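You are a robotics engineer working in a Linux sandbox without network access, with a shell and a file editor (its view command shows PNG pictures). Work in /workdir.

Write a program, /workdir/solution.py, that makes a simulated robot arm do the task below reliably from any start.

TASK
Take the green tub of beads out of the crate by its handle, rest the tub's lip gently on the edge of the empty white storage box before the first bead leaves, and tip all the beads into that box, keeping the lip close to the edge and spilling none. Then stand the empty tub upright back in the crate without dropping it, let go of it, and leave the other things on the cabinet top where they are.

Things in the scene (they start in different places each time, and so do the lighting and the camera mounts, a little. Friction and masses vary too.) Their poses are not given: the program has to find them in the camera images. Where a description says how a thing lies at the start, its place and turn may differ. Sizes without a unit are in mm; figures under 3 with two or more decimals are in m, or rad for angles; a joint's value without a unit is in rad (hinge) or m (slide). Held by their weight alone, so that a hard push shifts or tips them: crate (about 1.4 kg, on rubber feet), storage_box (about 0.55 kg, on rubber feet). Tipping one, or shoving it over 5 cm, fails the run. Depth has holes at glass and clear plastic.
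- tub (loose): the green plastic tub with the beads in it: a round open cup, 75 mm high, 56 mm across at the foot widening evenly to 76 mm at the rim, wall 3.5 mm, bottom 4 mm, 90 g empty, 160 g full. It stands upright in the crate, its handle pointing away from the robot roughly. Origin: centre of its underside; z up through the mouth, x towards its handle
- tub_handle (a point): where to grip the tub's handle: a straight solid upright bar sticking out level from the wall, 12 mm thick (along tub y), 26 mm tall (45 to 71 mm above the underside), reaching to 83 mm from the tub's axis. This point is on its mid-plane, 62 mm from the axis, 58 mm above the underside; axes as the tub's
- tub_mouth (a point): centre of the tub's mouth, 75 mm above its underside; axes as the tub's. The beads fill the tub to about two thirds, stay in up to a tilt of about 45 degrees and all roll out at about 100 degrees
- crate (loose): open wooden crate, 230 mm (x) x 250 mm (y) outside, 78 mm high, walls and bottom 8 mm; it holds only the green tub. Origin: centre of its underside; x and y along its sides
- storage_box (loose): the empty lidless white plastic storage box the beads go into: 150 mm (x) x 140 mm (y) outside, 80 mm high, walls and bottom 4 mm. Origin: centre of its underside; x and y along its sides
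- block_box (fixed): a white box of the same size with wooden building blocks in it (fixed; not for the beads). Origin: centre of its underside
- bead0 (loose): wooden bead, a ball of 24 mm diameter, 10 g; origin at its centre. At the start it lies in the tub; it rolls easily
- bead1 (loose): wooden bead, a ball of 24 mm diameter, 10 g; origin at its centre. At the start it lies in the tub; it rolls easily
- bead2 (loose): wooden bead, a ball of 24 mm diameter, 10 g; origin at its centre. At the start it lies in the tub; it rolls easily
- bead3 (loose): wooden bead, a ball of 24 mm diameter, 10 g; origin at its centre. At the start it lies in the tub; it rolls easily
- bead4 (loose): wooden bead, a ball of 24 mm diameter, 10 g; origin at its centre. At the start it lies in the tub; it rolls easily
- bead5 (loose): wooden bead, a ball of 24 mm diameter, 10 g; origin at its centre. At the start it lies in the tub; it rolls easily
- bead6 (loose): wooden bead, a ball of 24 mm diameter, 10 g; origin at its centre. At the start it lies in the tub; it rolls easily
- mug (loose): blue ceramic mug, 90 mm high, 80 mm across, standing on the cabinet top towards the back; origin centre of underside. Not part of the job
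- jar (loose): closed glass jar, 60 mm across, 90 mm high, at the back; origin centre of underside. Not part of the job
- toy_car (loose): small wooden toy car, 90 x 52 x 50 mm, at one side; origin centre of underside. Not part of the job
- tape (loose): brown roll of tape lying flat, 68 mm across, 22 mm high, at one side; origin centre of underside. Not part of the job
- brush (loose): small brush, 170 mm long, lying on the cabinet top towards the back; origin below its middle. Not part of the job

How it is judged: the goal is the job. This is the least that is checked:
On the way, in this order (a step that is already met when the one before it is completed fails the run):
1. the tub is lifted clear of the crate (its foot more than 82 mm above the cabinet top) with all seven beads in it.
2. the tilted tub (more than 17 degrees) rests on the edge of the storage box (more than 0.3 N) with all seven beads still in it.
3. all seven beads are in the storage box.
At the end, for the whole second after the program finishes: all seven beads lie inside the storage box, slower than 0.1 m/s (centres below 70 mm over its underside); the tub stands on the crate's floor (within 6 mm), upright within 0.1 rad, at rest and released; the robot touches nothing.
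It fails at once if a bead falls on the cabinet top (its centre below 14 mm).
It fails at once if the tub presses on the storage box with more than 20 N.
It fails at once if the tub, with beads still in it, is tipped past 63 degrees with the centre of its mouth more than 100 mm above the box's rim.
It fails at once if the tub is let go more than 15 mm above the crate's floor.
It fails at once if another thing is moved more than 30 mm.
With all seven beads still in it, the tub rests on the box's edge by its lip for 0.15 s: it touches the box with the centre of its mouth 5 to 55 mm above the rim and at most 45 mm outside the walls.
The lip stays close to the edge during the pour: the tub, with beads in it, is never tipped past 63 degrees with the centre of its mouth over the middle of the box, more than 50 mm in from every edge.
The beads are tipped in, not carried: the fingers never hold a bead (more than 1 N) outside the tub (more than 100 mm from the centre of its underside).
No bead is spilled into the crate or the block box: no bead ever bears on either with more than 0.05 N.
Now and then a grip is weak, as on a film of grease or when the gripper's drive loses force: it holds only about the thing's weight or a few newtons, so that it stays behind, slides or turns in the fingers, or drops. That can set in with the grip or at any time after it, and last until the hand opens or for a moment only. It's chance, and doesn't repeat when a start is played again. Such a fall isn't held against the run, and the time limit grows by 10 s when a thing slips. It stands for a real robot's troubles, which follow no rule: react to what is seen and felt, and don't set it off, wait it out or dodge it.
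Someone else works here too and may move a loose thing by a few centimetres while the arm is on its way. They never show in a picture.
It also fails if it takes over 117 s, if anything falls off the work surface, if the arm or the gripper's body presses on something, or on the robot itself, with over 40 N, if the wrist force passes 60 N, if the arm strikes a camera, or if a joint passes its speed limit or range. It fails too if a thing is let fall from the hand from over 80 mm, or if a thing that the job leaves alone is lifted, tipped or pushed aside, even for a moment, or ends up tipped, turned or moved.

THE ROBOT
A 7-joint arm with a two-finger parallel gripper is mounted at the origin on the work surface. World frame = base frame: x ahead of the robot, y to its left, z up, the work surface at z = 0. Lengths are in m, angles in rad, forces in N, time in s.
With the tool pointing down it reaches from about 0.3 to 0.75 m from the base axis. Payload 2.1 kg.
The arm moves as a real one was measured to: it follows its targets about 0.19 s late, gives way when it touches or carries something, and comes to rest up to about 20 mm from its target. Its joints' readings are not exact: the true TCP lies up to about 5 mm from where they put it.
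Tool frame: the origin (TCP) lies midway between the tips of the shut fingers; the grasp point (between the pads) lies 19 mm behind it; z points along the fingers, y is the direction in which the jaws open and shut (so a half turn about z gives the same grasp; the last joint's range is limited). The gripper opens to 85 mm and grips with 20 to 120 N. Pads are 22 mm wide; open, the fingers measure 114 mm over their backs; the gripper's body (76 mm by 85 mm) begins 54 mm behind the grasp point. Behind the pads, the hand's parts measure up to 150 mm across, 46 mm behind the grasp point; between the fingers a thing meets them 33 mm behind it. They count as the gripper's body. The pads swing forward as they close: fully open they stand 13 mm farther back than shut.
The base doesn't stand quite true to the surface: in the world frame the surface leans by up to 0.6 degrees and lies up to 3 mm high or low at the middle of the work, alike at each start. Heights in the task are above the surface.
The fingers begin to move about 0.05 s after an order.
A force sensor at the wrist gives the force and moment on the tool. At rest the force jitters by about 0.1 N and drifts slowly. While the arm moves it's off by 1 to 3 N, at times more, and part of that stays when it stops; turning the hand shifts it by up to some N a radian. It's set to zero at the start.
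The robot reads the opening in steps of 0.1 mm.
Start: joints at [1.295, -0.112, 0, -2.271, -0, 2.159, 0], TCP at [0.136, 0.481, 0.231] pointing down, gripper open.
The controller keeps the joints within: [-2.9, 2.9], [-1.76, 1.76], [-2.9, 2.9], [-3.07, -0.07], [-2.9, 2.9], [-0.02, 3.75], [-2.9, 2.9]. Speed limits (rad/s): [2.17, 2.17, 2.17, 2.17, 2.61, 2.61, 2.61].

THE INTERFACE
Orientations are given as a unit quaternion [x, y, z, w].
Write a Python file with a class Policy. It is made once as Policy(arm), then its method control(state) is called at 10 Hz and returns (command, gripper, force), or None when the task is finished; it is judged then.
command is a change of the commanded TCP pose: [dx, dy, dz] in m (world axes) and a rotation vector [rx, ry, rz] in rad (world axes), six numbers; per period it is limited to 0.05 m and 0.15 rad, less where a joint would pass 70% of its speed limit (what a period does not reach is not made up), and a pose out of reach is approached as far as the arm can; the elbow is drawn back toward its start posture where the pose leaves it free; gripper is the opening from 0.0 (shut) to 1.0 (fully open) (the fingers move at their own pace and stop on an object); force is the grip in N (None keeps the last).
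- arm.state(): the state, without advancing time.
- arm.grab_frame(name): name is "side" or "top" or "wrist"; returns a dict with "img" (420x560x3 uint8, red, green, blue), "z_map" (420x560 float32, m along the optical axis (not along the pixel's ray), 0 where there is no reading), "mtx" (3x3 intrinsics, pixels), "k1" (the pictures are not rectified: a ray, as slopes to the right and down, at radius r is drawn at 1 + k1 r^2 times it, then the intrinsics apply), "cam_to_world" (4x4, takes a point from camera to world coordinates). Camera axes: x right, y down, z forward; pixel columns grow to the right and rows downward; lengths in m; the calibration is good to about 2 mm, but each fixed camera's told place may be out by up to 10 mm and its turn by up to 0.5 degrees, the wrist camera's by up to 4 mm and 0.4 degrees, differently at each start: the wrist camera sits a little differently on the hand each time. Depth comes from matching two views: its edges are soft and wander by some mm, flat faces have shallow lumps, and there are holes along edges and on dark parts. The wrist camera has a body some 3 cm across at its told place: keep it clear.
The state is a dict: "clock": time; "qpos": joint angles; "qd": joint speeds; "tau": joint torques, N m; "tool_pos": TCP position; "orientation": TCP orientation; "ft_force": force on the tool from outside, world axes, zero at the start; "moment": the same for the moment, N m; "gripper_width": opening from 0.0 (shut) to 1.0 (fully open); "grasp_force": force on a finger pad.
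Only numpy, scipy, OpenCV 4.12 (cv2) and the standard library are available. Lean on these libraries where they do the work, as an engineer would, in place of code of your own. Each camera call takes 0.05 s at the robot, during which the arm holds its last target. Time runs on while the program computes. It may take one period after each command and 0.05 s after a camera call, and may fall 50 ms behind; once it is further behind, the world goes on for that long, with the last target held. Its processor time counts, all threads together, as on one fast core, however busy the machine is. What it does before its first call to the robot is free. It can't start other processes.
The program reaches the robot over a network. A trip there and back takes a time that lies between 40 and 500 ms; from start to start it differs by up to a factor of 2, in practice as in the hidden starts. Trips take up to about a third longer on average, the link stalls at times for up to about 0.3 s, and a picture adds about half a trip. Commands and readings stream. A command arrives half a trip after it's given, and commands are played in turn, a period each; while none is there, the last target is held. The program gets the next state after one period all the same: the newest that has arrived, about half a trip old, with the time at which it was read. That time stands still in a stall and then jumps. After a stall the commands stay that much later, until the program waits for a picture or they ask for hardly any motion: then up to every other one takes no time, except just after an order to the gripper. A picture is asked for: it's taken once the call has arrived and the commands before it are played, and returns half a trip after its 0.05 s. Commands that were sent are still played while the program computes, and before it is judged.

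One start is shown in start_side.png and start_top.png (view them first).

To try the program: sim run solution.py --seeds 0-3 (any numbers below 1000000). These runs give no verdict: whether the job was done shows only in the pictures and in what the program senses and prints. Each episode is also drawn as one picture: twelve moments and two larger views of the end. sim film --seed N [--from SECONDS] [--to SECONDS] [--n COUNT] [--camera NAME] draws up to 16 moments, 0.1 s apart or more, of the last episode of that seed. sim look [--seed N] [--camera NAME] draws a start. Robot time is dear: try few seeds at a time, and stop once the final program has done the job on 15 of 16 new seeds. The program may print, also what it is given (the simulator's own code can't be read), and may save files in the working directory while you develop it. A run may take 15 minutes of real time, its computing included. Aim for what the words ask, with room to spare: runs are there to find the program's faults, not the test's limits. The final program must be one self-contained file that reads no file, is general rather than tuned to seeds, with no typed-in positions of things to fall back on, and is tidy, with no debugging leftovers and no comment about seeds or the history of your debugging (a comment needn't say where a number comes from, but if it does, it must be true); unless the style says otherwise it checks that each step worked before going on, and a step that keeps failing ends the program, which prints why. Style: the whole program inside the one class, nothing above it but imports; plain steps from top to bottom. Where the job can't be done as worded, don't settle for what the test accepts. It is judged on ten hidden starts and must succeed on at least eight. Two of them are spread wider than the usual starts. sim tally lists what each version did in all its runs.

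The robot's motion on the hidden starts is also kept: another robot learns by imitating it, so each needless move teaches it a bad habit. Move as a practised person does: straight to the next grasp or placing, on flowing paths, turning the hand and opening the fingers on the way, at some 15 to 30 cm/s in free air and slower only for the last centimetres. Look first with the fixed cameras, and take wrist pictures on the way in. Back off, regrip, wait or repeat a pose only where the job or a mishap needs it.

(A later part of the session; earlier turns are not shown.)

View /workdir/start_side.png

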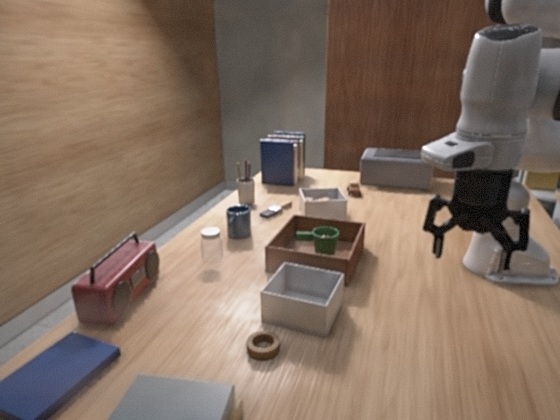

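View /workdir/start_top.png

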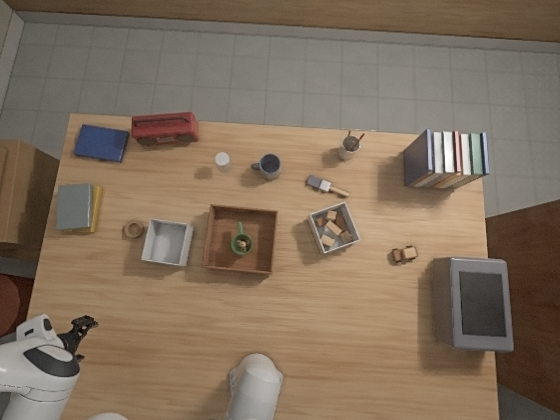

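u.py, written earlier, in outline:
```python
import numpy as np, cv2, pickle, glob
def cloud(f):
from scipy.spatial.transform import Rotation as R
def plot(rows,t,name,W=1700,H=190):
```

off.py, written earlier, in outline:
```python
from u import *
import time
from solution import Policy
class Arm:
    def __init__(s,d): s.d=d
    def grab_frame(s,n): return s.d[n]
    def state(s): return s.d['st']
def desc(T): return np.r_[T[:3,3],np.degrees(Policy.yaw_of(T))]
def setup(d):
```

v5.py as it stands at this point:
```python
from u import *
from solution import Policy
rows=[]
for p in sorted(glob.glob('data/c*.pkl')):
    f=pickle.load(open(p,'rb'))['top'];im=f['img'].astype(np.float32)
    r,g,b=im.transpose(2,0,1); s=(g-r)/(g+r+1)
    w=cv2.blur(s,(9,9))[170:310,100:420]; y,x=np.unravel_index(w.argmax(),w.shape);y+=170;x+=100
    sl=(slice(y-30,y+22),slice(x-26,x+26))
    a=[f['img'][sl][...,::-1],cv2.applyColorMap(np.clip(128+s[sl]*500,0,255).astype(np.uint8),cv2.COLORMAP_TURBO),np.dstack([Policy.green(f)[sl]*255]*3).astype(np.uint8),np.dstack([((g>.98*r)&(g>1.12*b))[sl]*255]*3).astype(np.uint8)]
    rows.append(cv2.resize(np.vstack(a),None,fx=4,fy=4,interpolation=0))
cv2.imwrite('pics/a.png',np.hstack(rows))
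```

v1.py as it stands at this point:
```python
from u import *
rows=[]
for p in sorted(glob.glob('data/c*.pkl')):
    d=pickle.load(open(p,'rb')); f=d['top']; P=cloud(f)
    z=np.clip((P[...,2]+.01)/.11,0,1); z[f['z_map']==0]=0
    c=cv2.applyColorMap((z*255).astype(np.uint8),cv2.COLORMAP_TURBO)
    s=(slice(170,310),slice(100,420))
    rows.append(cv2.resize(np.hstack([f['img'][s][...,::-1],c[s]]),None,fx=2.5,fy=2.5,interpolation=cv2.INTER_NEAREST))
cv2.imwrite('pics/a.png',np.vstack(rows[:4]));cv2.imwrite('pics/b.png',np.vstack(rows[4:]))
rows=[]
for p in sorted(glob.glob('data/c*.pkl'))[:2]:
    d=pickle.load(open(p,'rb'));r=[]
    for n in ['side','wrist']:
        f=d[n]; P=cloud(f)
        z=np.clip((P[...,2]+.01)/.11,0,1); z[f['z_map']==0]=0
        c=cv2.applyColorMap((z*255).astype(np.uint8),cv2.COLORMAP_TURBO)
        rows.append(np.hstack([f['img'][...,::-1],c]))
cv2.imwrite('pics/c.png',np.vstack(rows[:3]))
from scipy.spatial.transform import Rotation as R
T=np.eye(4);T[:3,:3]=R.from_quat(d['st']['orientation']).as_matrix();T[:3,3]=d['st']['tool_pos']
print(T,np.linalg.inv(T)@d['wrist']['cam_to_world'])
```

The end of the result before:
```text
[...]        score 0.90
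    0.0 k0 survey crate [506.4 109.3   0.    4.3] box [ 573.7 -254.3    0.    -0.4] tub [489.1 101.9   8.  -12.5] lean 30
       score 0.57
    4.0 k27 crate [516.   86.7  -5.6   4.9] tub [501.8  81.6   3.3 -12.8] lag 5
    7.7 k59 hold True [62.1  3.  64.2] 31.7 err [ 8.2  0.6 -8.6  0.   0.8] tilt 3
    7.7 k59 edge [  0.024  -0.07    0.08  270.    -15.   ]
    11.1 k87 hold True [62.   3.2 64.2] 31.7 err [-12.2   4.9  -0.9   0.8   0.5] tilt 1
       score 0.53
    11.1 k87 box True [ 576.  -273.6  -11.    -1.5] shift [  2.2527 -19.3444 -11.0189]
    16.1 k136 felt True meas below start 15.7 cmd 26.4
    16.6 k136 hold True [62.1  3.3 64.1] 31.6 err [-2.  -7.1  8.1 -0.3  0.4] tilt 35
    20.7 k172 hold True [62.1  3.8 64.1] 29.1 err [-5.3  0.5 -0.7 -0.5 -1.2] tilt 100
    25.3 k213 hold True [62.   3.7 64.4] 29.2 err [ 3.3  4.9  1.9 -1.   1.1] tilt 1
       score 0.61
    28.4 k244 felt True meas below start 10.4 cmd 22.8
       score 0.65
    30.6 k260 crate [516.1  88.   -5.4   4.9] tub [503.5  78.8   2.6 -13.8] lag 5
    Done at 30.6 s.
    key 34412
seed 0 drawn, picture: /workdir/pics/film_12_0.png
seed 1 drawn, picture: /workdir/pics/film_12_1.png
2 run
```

```bash
cd /workdir; cat > show.py <<'E'
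from u import *
import sys
log,fr=pickle.load(open('data/r_%s.pkl'%sys.argv[1],'rb'))
g=lambda k:np.array([l['st'][k] for l in log]); h=lambda k:np.array([l[k] for l in log])
k=np.arange(len(log)); T=h('target'); M=h('meas'); lag=h('lag')
Td=T[np.maximum(k-lag,0)]
plot([('target z/meas z',np.c_[T[:,2],M[:,2]]),('yaw tilt',np.degrees(np.c_[T[:,3:],M[:,3:]])),('err mm',np.clip((M-Td)[:,:3]*1e3,-15,15)),('trim',h('trim')*[1e3,1e3,1e3,150,150]),('F',g('ft_force')),('M',g('moment')),('grip',np.c_[g('gripper_width')*85,g('grasp_force')]),('q',g('qpos'))],k/10,'pics/a.png',H=160)
ims=[cv2.putText(f['img'][...,::-1].copy(),'k%d'%f['k'],(5,20),0,.7,(0,0,255),2) for f in fr[2:]]
while len(ims)%4: ims.append(ims[0]*0)
cv2.imwrite('pics/b.png',cv2.resize(np.vstack([np.hstack(ims[i:i+4]) for i in range(0,len(ims),4)]),None,fx=.75,fy=.75,interpolation=cv2.INTER_AREA))
E
python3 show.py 36751; sim film --seed 0 --from 12 --to 26 --n 16 --camera side
```

View /workdir/pics/a.png

View /workdir/pics/b.png

View /workdir/pics/film_12_0.png

```text
picture: /workdir/pics/part_0_0.png
```

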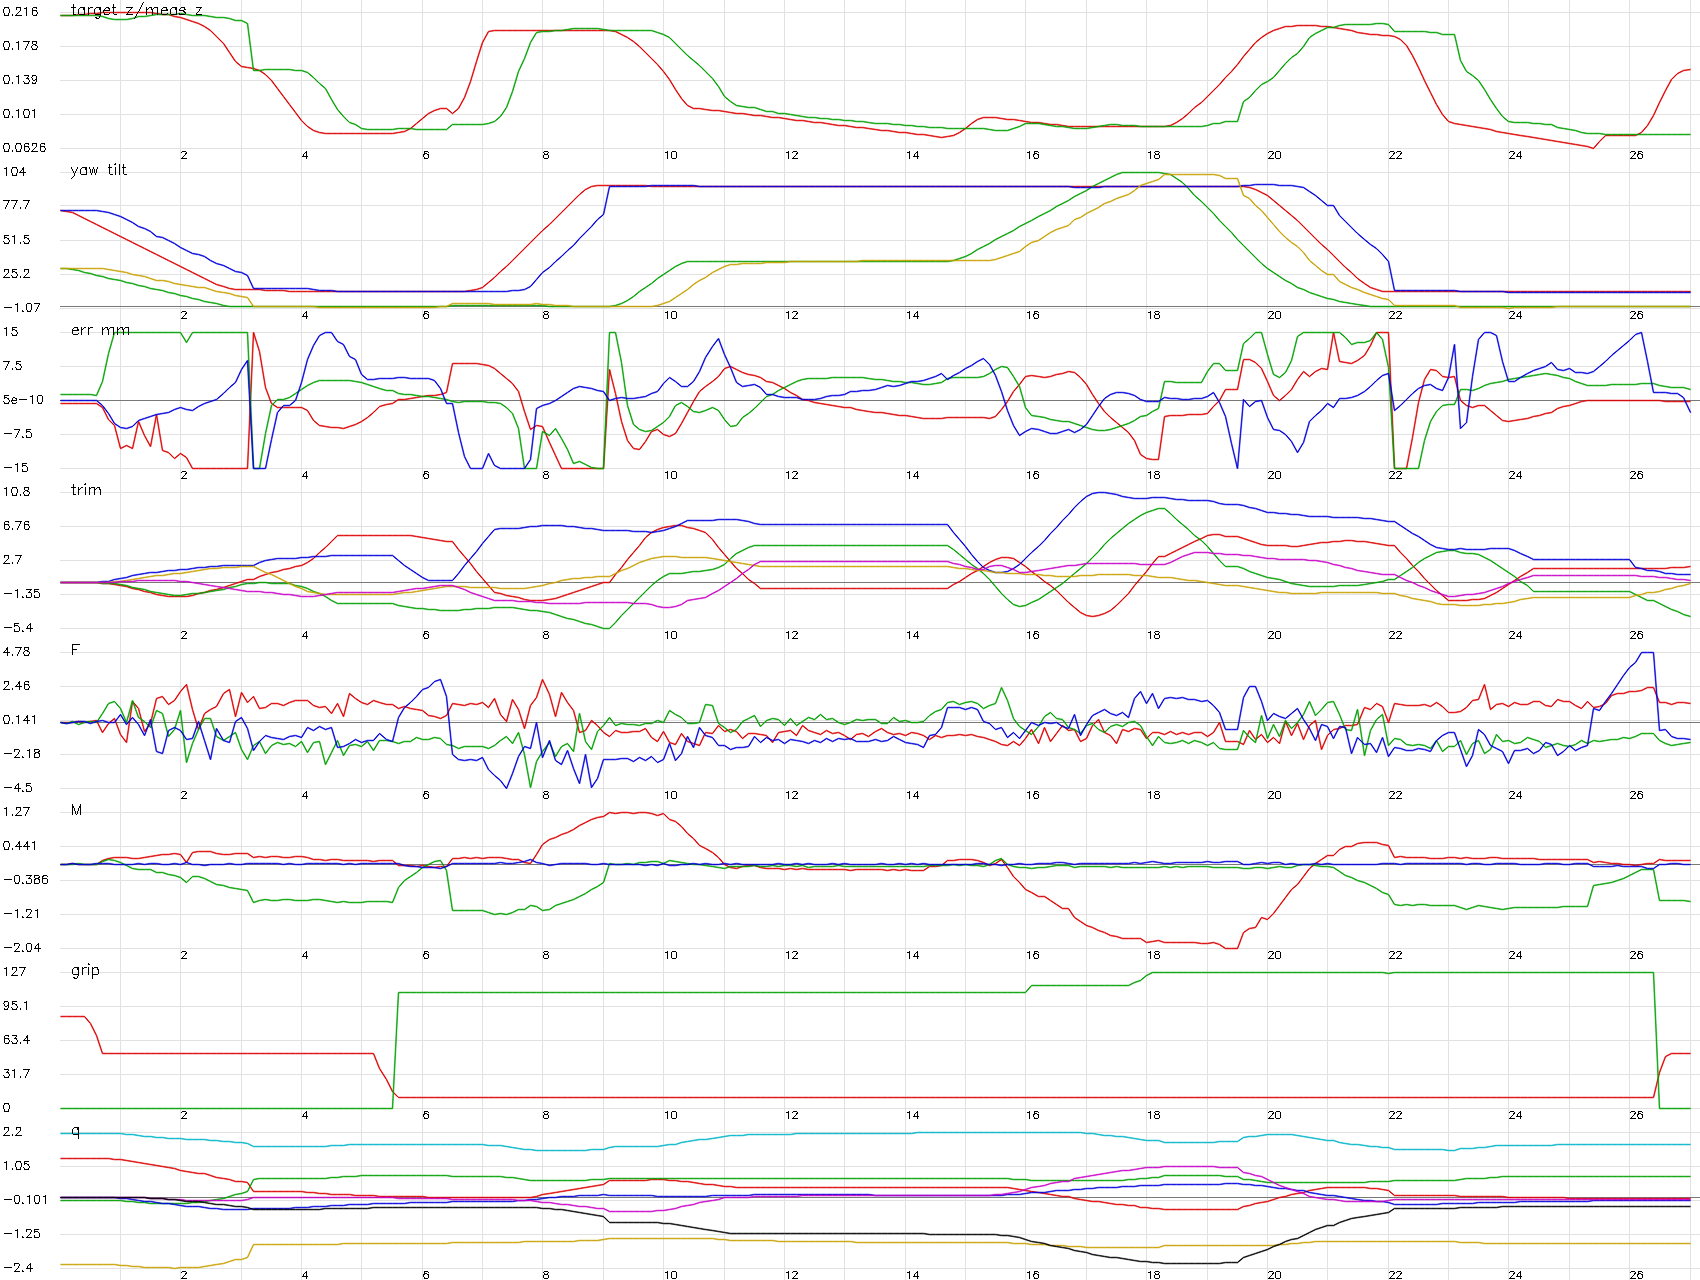

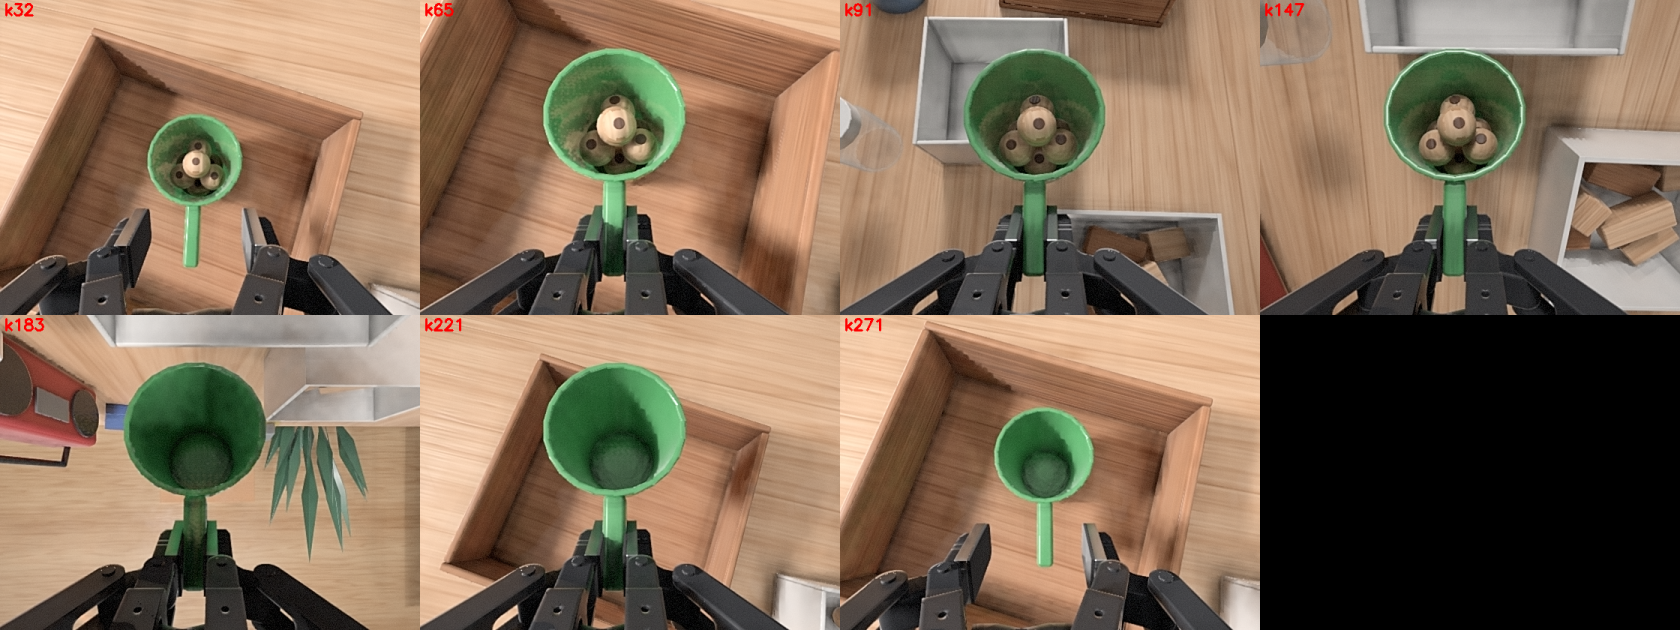

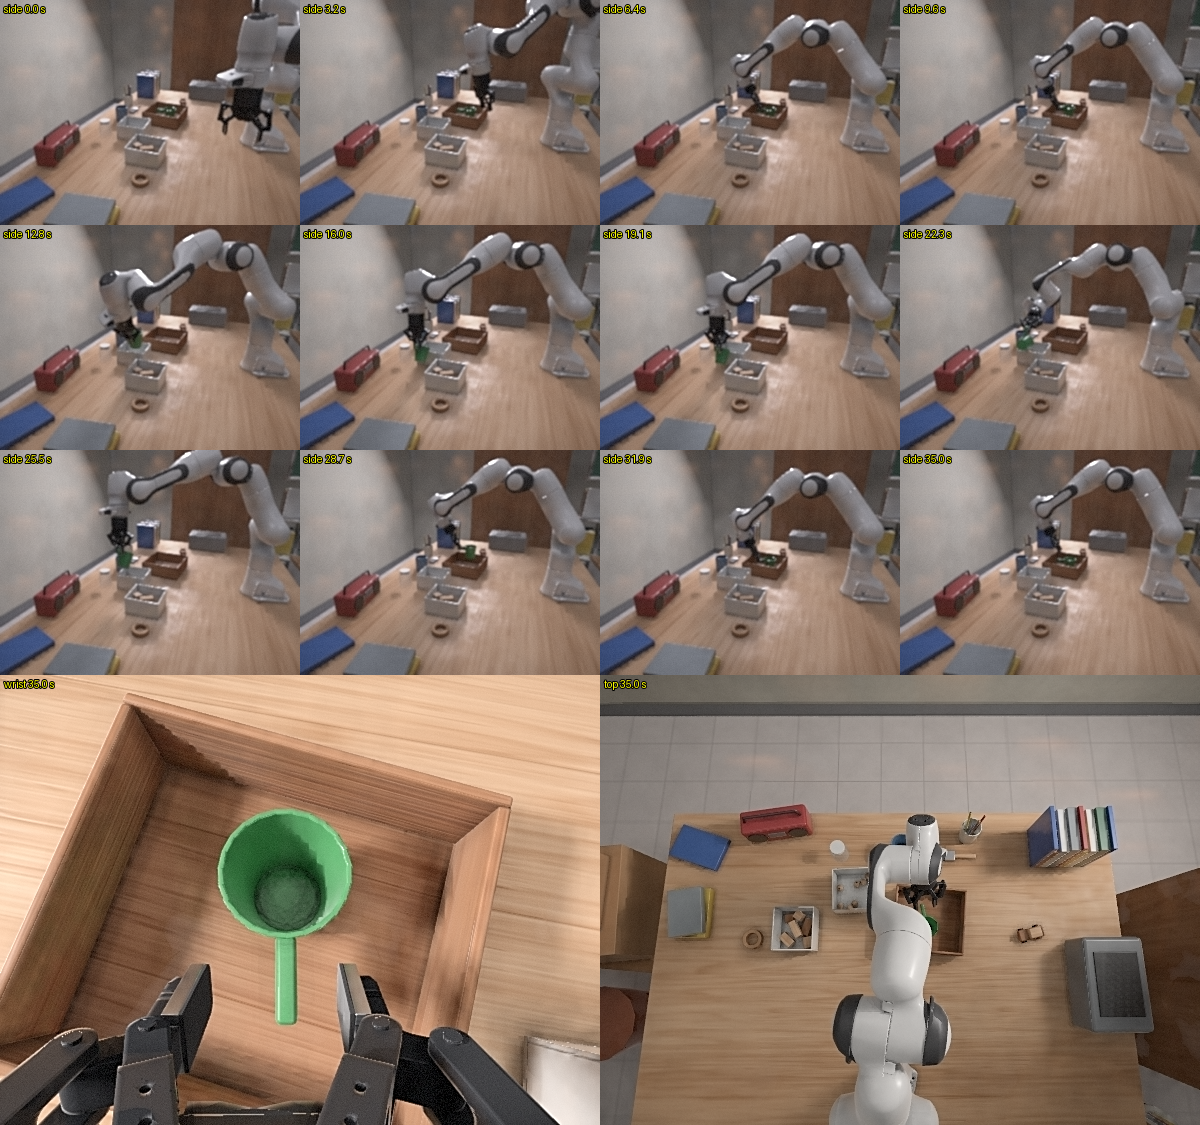

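```bash
cd /workdir; cat > v7.py <<'E'
from off import *
import sys
for nm in sys.argv[1:]:
    log,fr=pickle.load(open('data/r_%s.pkl'%nm,'rb'))
    d={'wrist':fr[0],'top':fr[1],'st':log[0]['st']};P=setup(d)
    for f0 in fr[4:7]:
        f=P.with_points(f0,2);tub=f['cam_to_world']@np.linalg.inv(f0['hold']@P.mount);x=P.place_of(tub)
        if f0 is fr[4]: P.box=P.refind(f,P.box,P.BOX);print(desc(P.box))
        pts=f['points'][(f['z_map']>0)&~P.green(f)];L=P.transform(np.linalg.inv(P.box),pts)
        lip=P.transform(np.linalg.inv(P.box),x[:3]);ax=int(abs(lip[1])>abs(lip[0]));sg=np.sign(lip[ax]);half=P.BOX[0][ax]/2
        m=(abs(L[:,ax]*sg-half)<.015)&(abs(L[:,1-ax])<.06)&(L[:,2]>.06)&(L[:,2]<.095)
        top=np.percentile(L[m,2],97) if m.any() else 0; mm=m&(L[:,2]>top-.002)
        print(f0['k'],'lip inset %.1f z %.1f | rim z %.1f rim centre inset %.1f n %d'%((half-lip[ax]*sg)*1e3,lip[2]*1e3,top*1e3,np.median(half-L[mm,ax]*sg)*1e3,mm.sum()))
E
python3 v7.py 36751 34412 | grep -v score
cat > v8.py <<'E'
from u import *
from scipy.optimize import least_squares
q0=np.array([1.295, -0.112, 0, -2.271, -0, 2.159, 0]);W=np.array([0,1,1,1,1,1,0])
for nm,D in (('36751',7),('34412',6)):
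    log,fr=pickle.load(open('data/e1_%s.pkl'%nm,'rb'))
    Q=np.array([l[0]['qpos'] for l in log]);q=Q[0].copy();o=[]
    for l in log:
        E,J=chain(q); q=q+.05*(np.eye(7)-np.linalg.pinv(J)@J)@((q0-q)*W)
        for i in range(2):
            E,J=chain(q);e=np.r_[l[1][:3,3]-E[:3,3],R.from_matrix(l[1][:3,:3]@E[:3,:3].T).as_rotvec()];q=q+np.linalg.pinv(J)@e
        o.append(q)
    o=np.array(o);k=np.arange(len(o));od=o[np.maximum(k-D,0)]
    v=np.gradient(od,axis=0)*10
    plot([('q%d err mrad / vel'%(j+1),np.c_[np.clip((Q-od)[:,j]*1e3,-40,40),np.clip(v[:,j]*1000,-30,30)]) for j in range(7)],k/10,'pics/%s.png'%('a' if D==7 else 'b'),H=150)
E
python3 v8.py
```

View /workdir/pics/a.png

View /workdir/pics/b.png

```text
[0.6314 0.1333 0.0028 2.5073]
91 lip inset 20.3 z 191.8 | rim z 79.8 rim centre inset 1.9 n 31
147 lip inset 7.2 z 81.5 | rim z 87.3 rim centre inset -6.5 n 20
183 lip inset 12.9 z 83.7 | rim z 73.5 rim centre inset 12.6 n 520
[ 0.576  -0.2736 -0.011  -1.4657]
87 lip inset 32.8 z 204.7 | rim z 0.0 rim centre inset nan n 0
136 lip inset 5.4 z 88.1 | rim z 85.6 rim centre inset 4.7 n 181
172 lip inset 20.3 z 82.6 | rim z 84.8 rim centre inset 10.8 n 262
numpy/_core/fromnumeric.py:3860: RuntimeWarning: Mean of empty slice.
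  return _methods._mean(a, axis=axis, dtype=dtype,
numpy/_core/_methods.py:144: RuntimeWarning: invalid value encountered in scalar divide
  ret = ret.dtype.type(ret / rcount)
```

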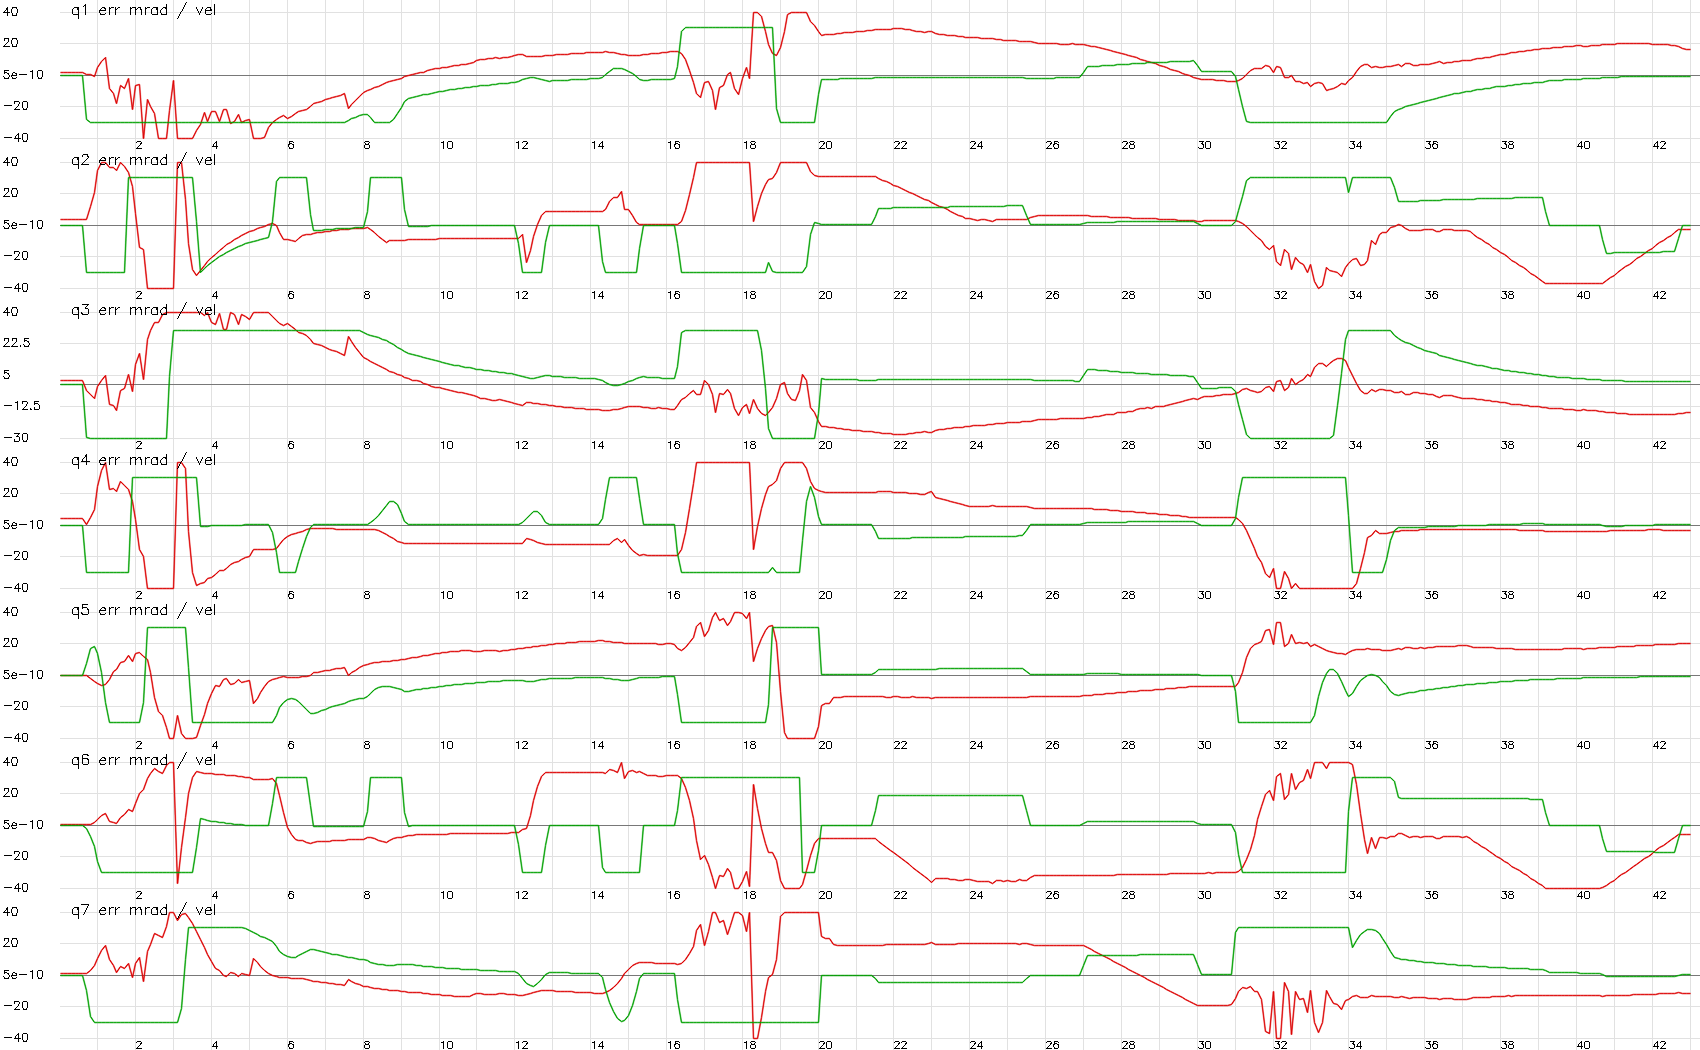

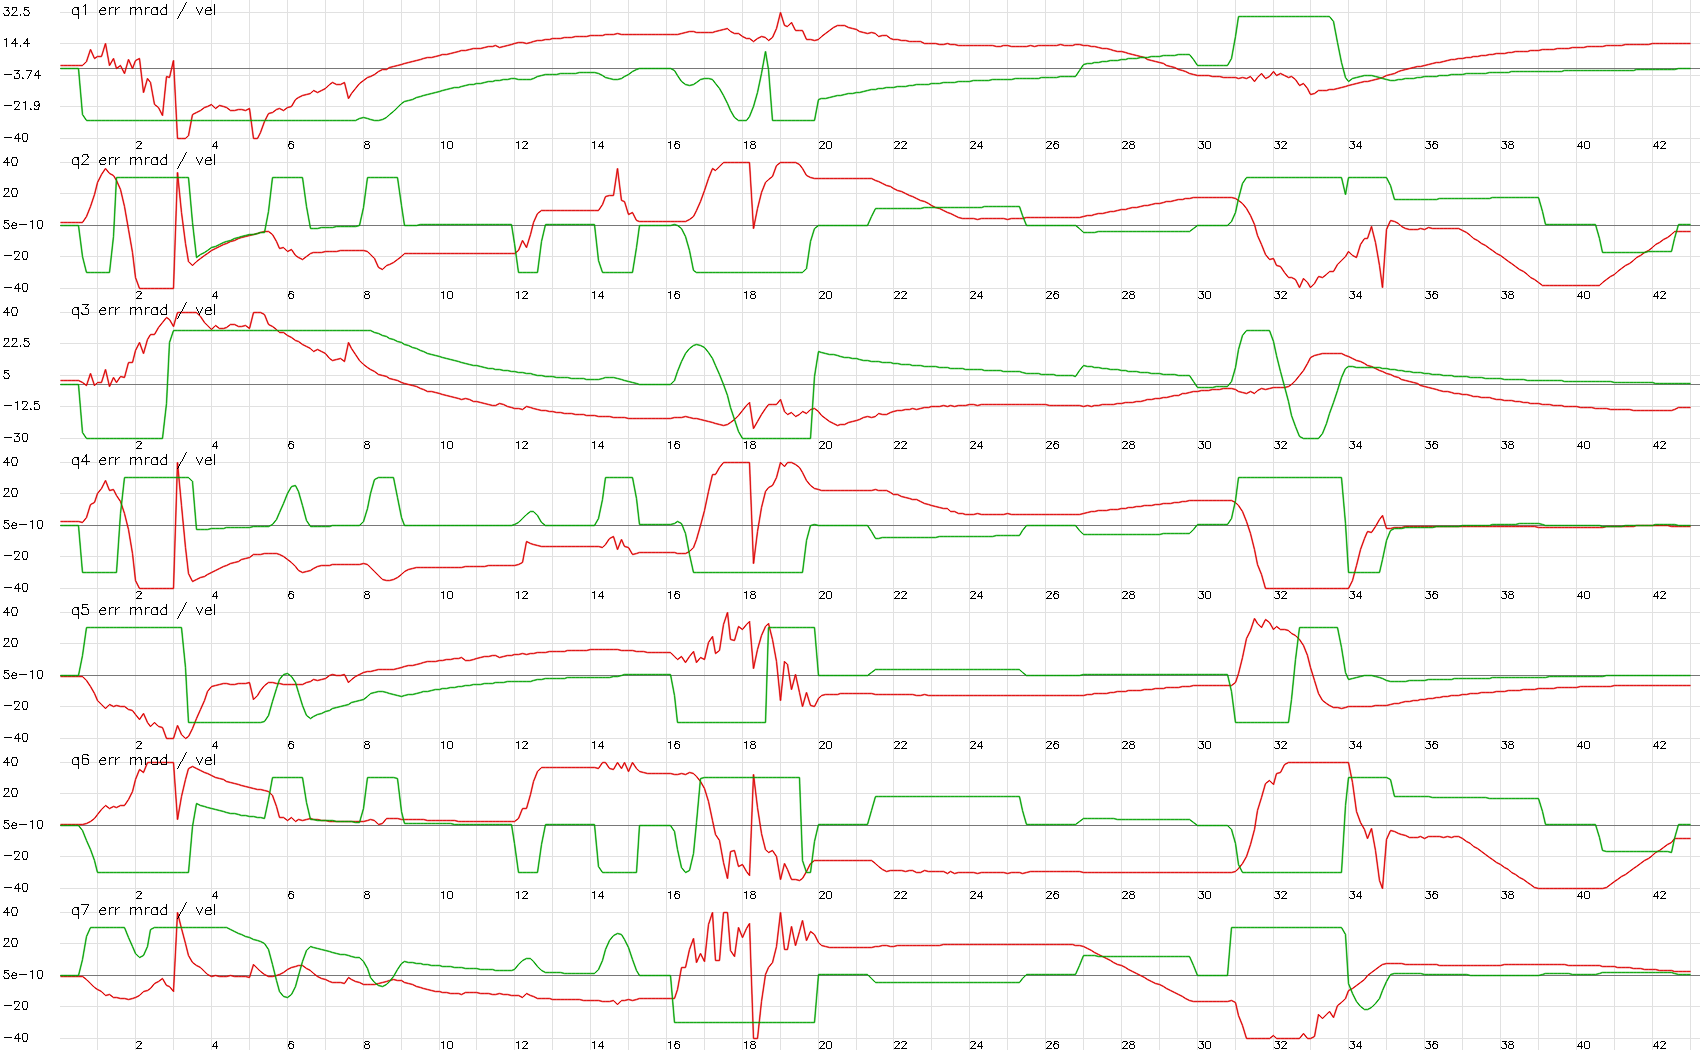

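```bash
cd /workdir; cat > v9.py <<'E'
from u import *
from scipy.optimize import least_squares
q0=np.array([1.295, -0.112, 0, -2.271, -0, 2.159, 0]);W=np.array([0,1,1,1,1,1,0])
sets=[]
for p,D in (('e1_36751',7),('e1_34412',6),('r_36751',7),('r_34412',6)):
    log,fr=pickle.load(open('data/%s.pkl'%p,'rb'))
    if p[0]=='r': log=[(l['st'],l['cmd']) for l in log]
    Q=np.array([l[0]['qpos'] for l in log]);q=Q[0].copy();o=[];Js=[]
    for l in log:
        E,J=chain(q); q=q+.05*(np.eye(7)-np.linalg.pinv(J)@J)@((q0-q)*W)
        for i in range(2):
            E,J=chain(q);e=np.r_[l[1][:3,3]-E[:3,3],R.from_matrix(l[1][:3,:3]@E[:3,:3].T).as_rotvec()];q=q+np.linalg.pinv(J)@e
        o.append(q);Js.append(J)
    o=np.array(o);Js=np.array(Js);T=np.array([l[1] for l in log]);n=len(o)-D
    err=np.c_[np.array([l[0]['tool_pos'] for l in log])[D:]-T[:n,:3,3],(R.from_quat([l[0]['orientation'] for l in log][D:])*R.from_matrix(T[:n,:3,:3]).inv()).as_rotvec()]
    sp=np.array([np.linalg.norm(T[max(i-3,0),:3]-T[min(i+3,len(T)-1),:3],axis=0)@[.1,.1,.1,1] for i in range(n)])
    F=np.array([l[0]['ft_force'][2] for l in log])[D:];hold=np.array([l[0]['grasp_force']>20 for l in log])[D:]
    use=(sp<.02)&(np.arange(n)>10)&~(hold&((F>0)|(T[:n,2,3]<.06)))
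    sets.append((o[:n],Js[:n],err,use,hold))
def res(p,S):
    out=[]
    for o,Js,err,use,hold in S:
        w=p[:7]*1e-3;x=o[0].copy();E=[]
        for c in o: x=np.clip(x,c-w,c+w);E.append(x-c)
        E=np.array(E); E=E+hold[:,None]*(-1.5*Js[:,2,:])*p[7:14]*1e-3
        out.append(((np.einsum('nij,nj->ni',Js,E)-err)*[1,1,1,.1,.1,.1])[use]*1e3)
    return np.vstack(out)
for S in ([s] for s in sets),[sets]:
  for s in S:
    r=least_squares(lambda p:np.r_[res(p,s).ravel(),(p[7:]-20)*.3],np.r_[[12]*7,[20]*7],loss='soft_l1',diff_step=1e-2)
    print(r.x.round(0),'rms before',res(np.zeros(14),s).std(0).round(1),'after',np.sqrt((res(r.x,s)**2).mean(0)).round(1))
E
python3 v9.py
```

```text
[ 4.  3.  2. 14. 15. 26. 17. 20. 11. 12.  2. 18. 49. 20.] rms before [3.1 3.2 3.5 1.1 1.7 0.7] after [2.  0.7 2.4 0.3 0.8 0.5]
[  4.   6.   2.  -7.  10.  18.  14.  20.  13.  18. -19.  17.  29.  20.] rms before [3.  1.8 3.5 0.5 1.8 0.7] after [1.6 0.9 1.9 0.4 0.9 0.3]
[ 13.   2.  13.   2.  18.  27.  20.  20.  26.  21. -44.  20.  13.  20.] rms before [3.1 2.5 3.9 1.3 0.9 0.6] after [1.7 0.9 1.7 0.4 0.9 0.4]
[ 2.  6. -0.  6.  7. 14. 11. 20.  5. 15. 12. 20. 19. 20.] rms before [2.1 3.1 2.6 1.4 0.9 0.5] after [1.9 1.6 1.9 0.5 0.7 0.3]
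[ 3.  4.  2.  6. 12. 20. 15. 20. 10.  4. -3. 19. 35. 20.] rms before [3.1 2.8 3.5 1.  1.6 0.7] after [2.4 1.6 1.8 0.4 0.9 0.3]
```

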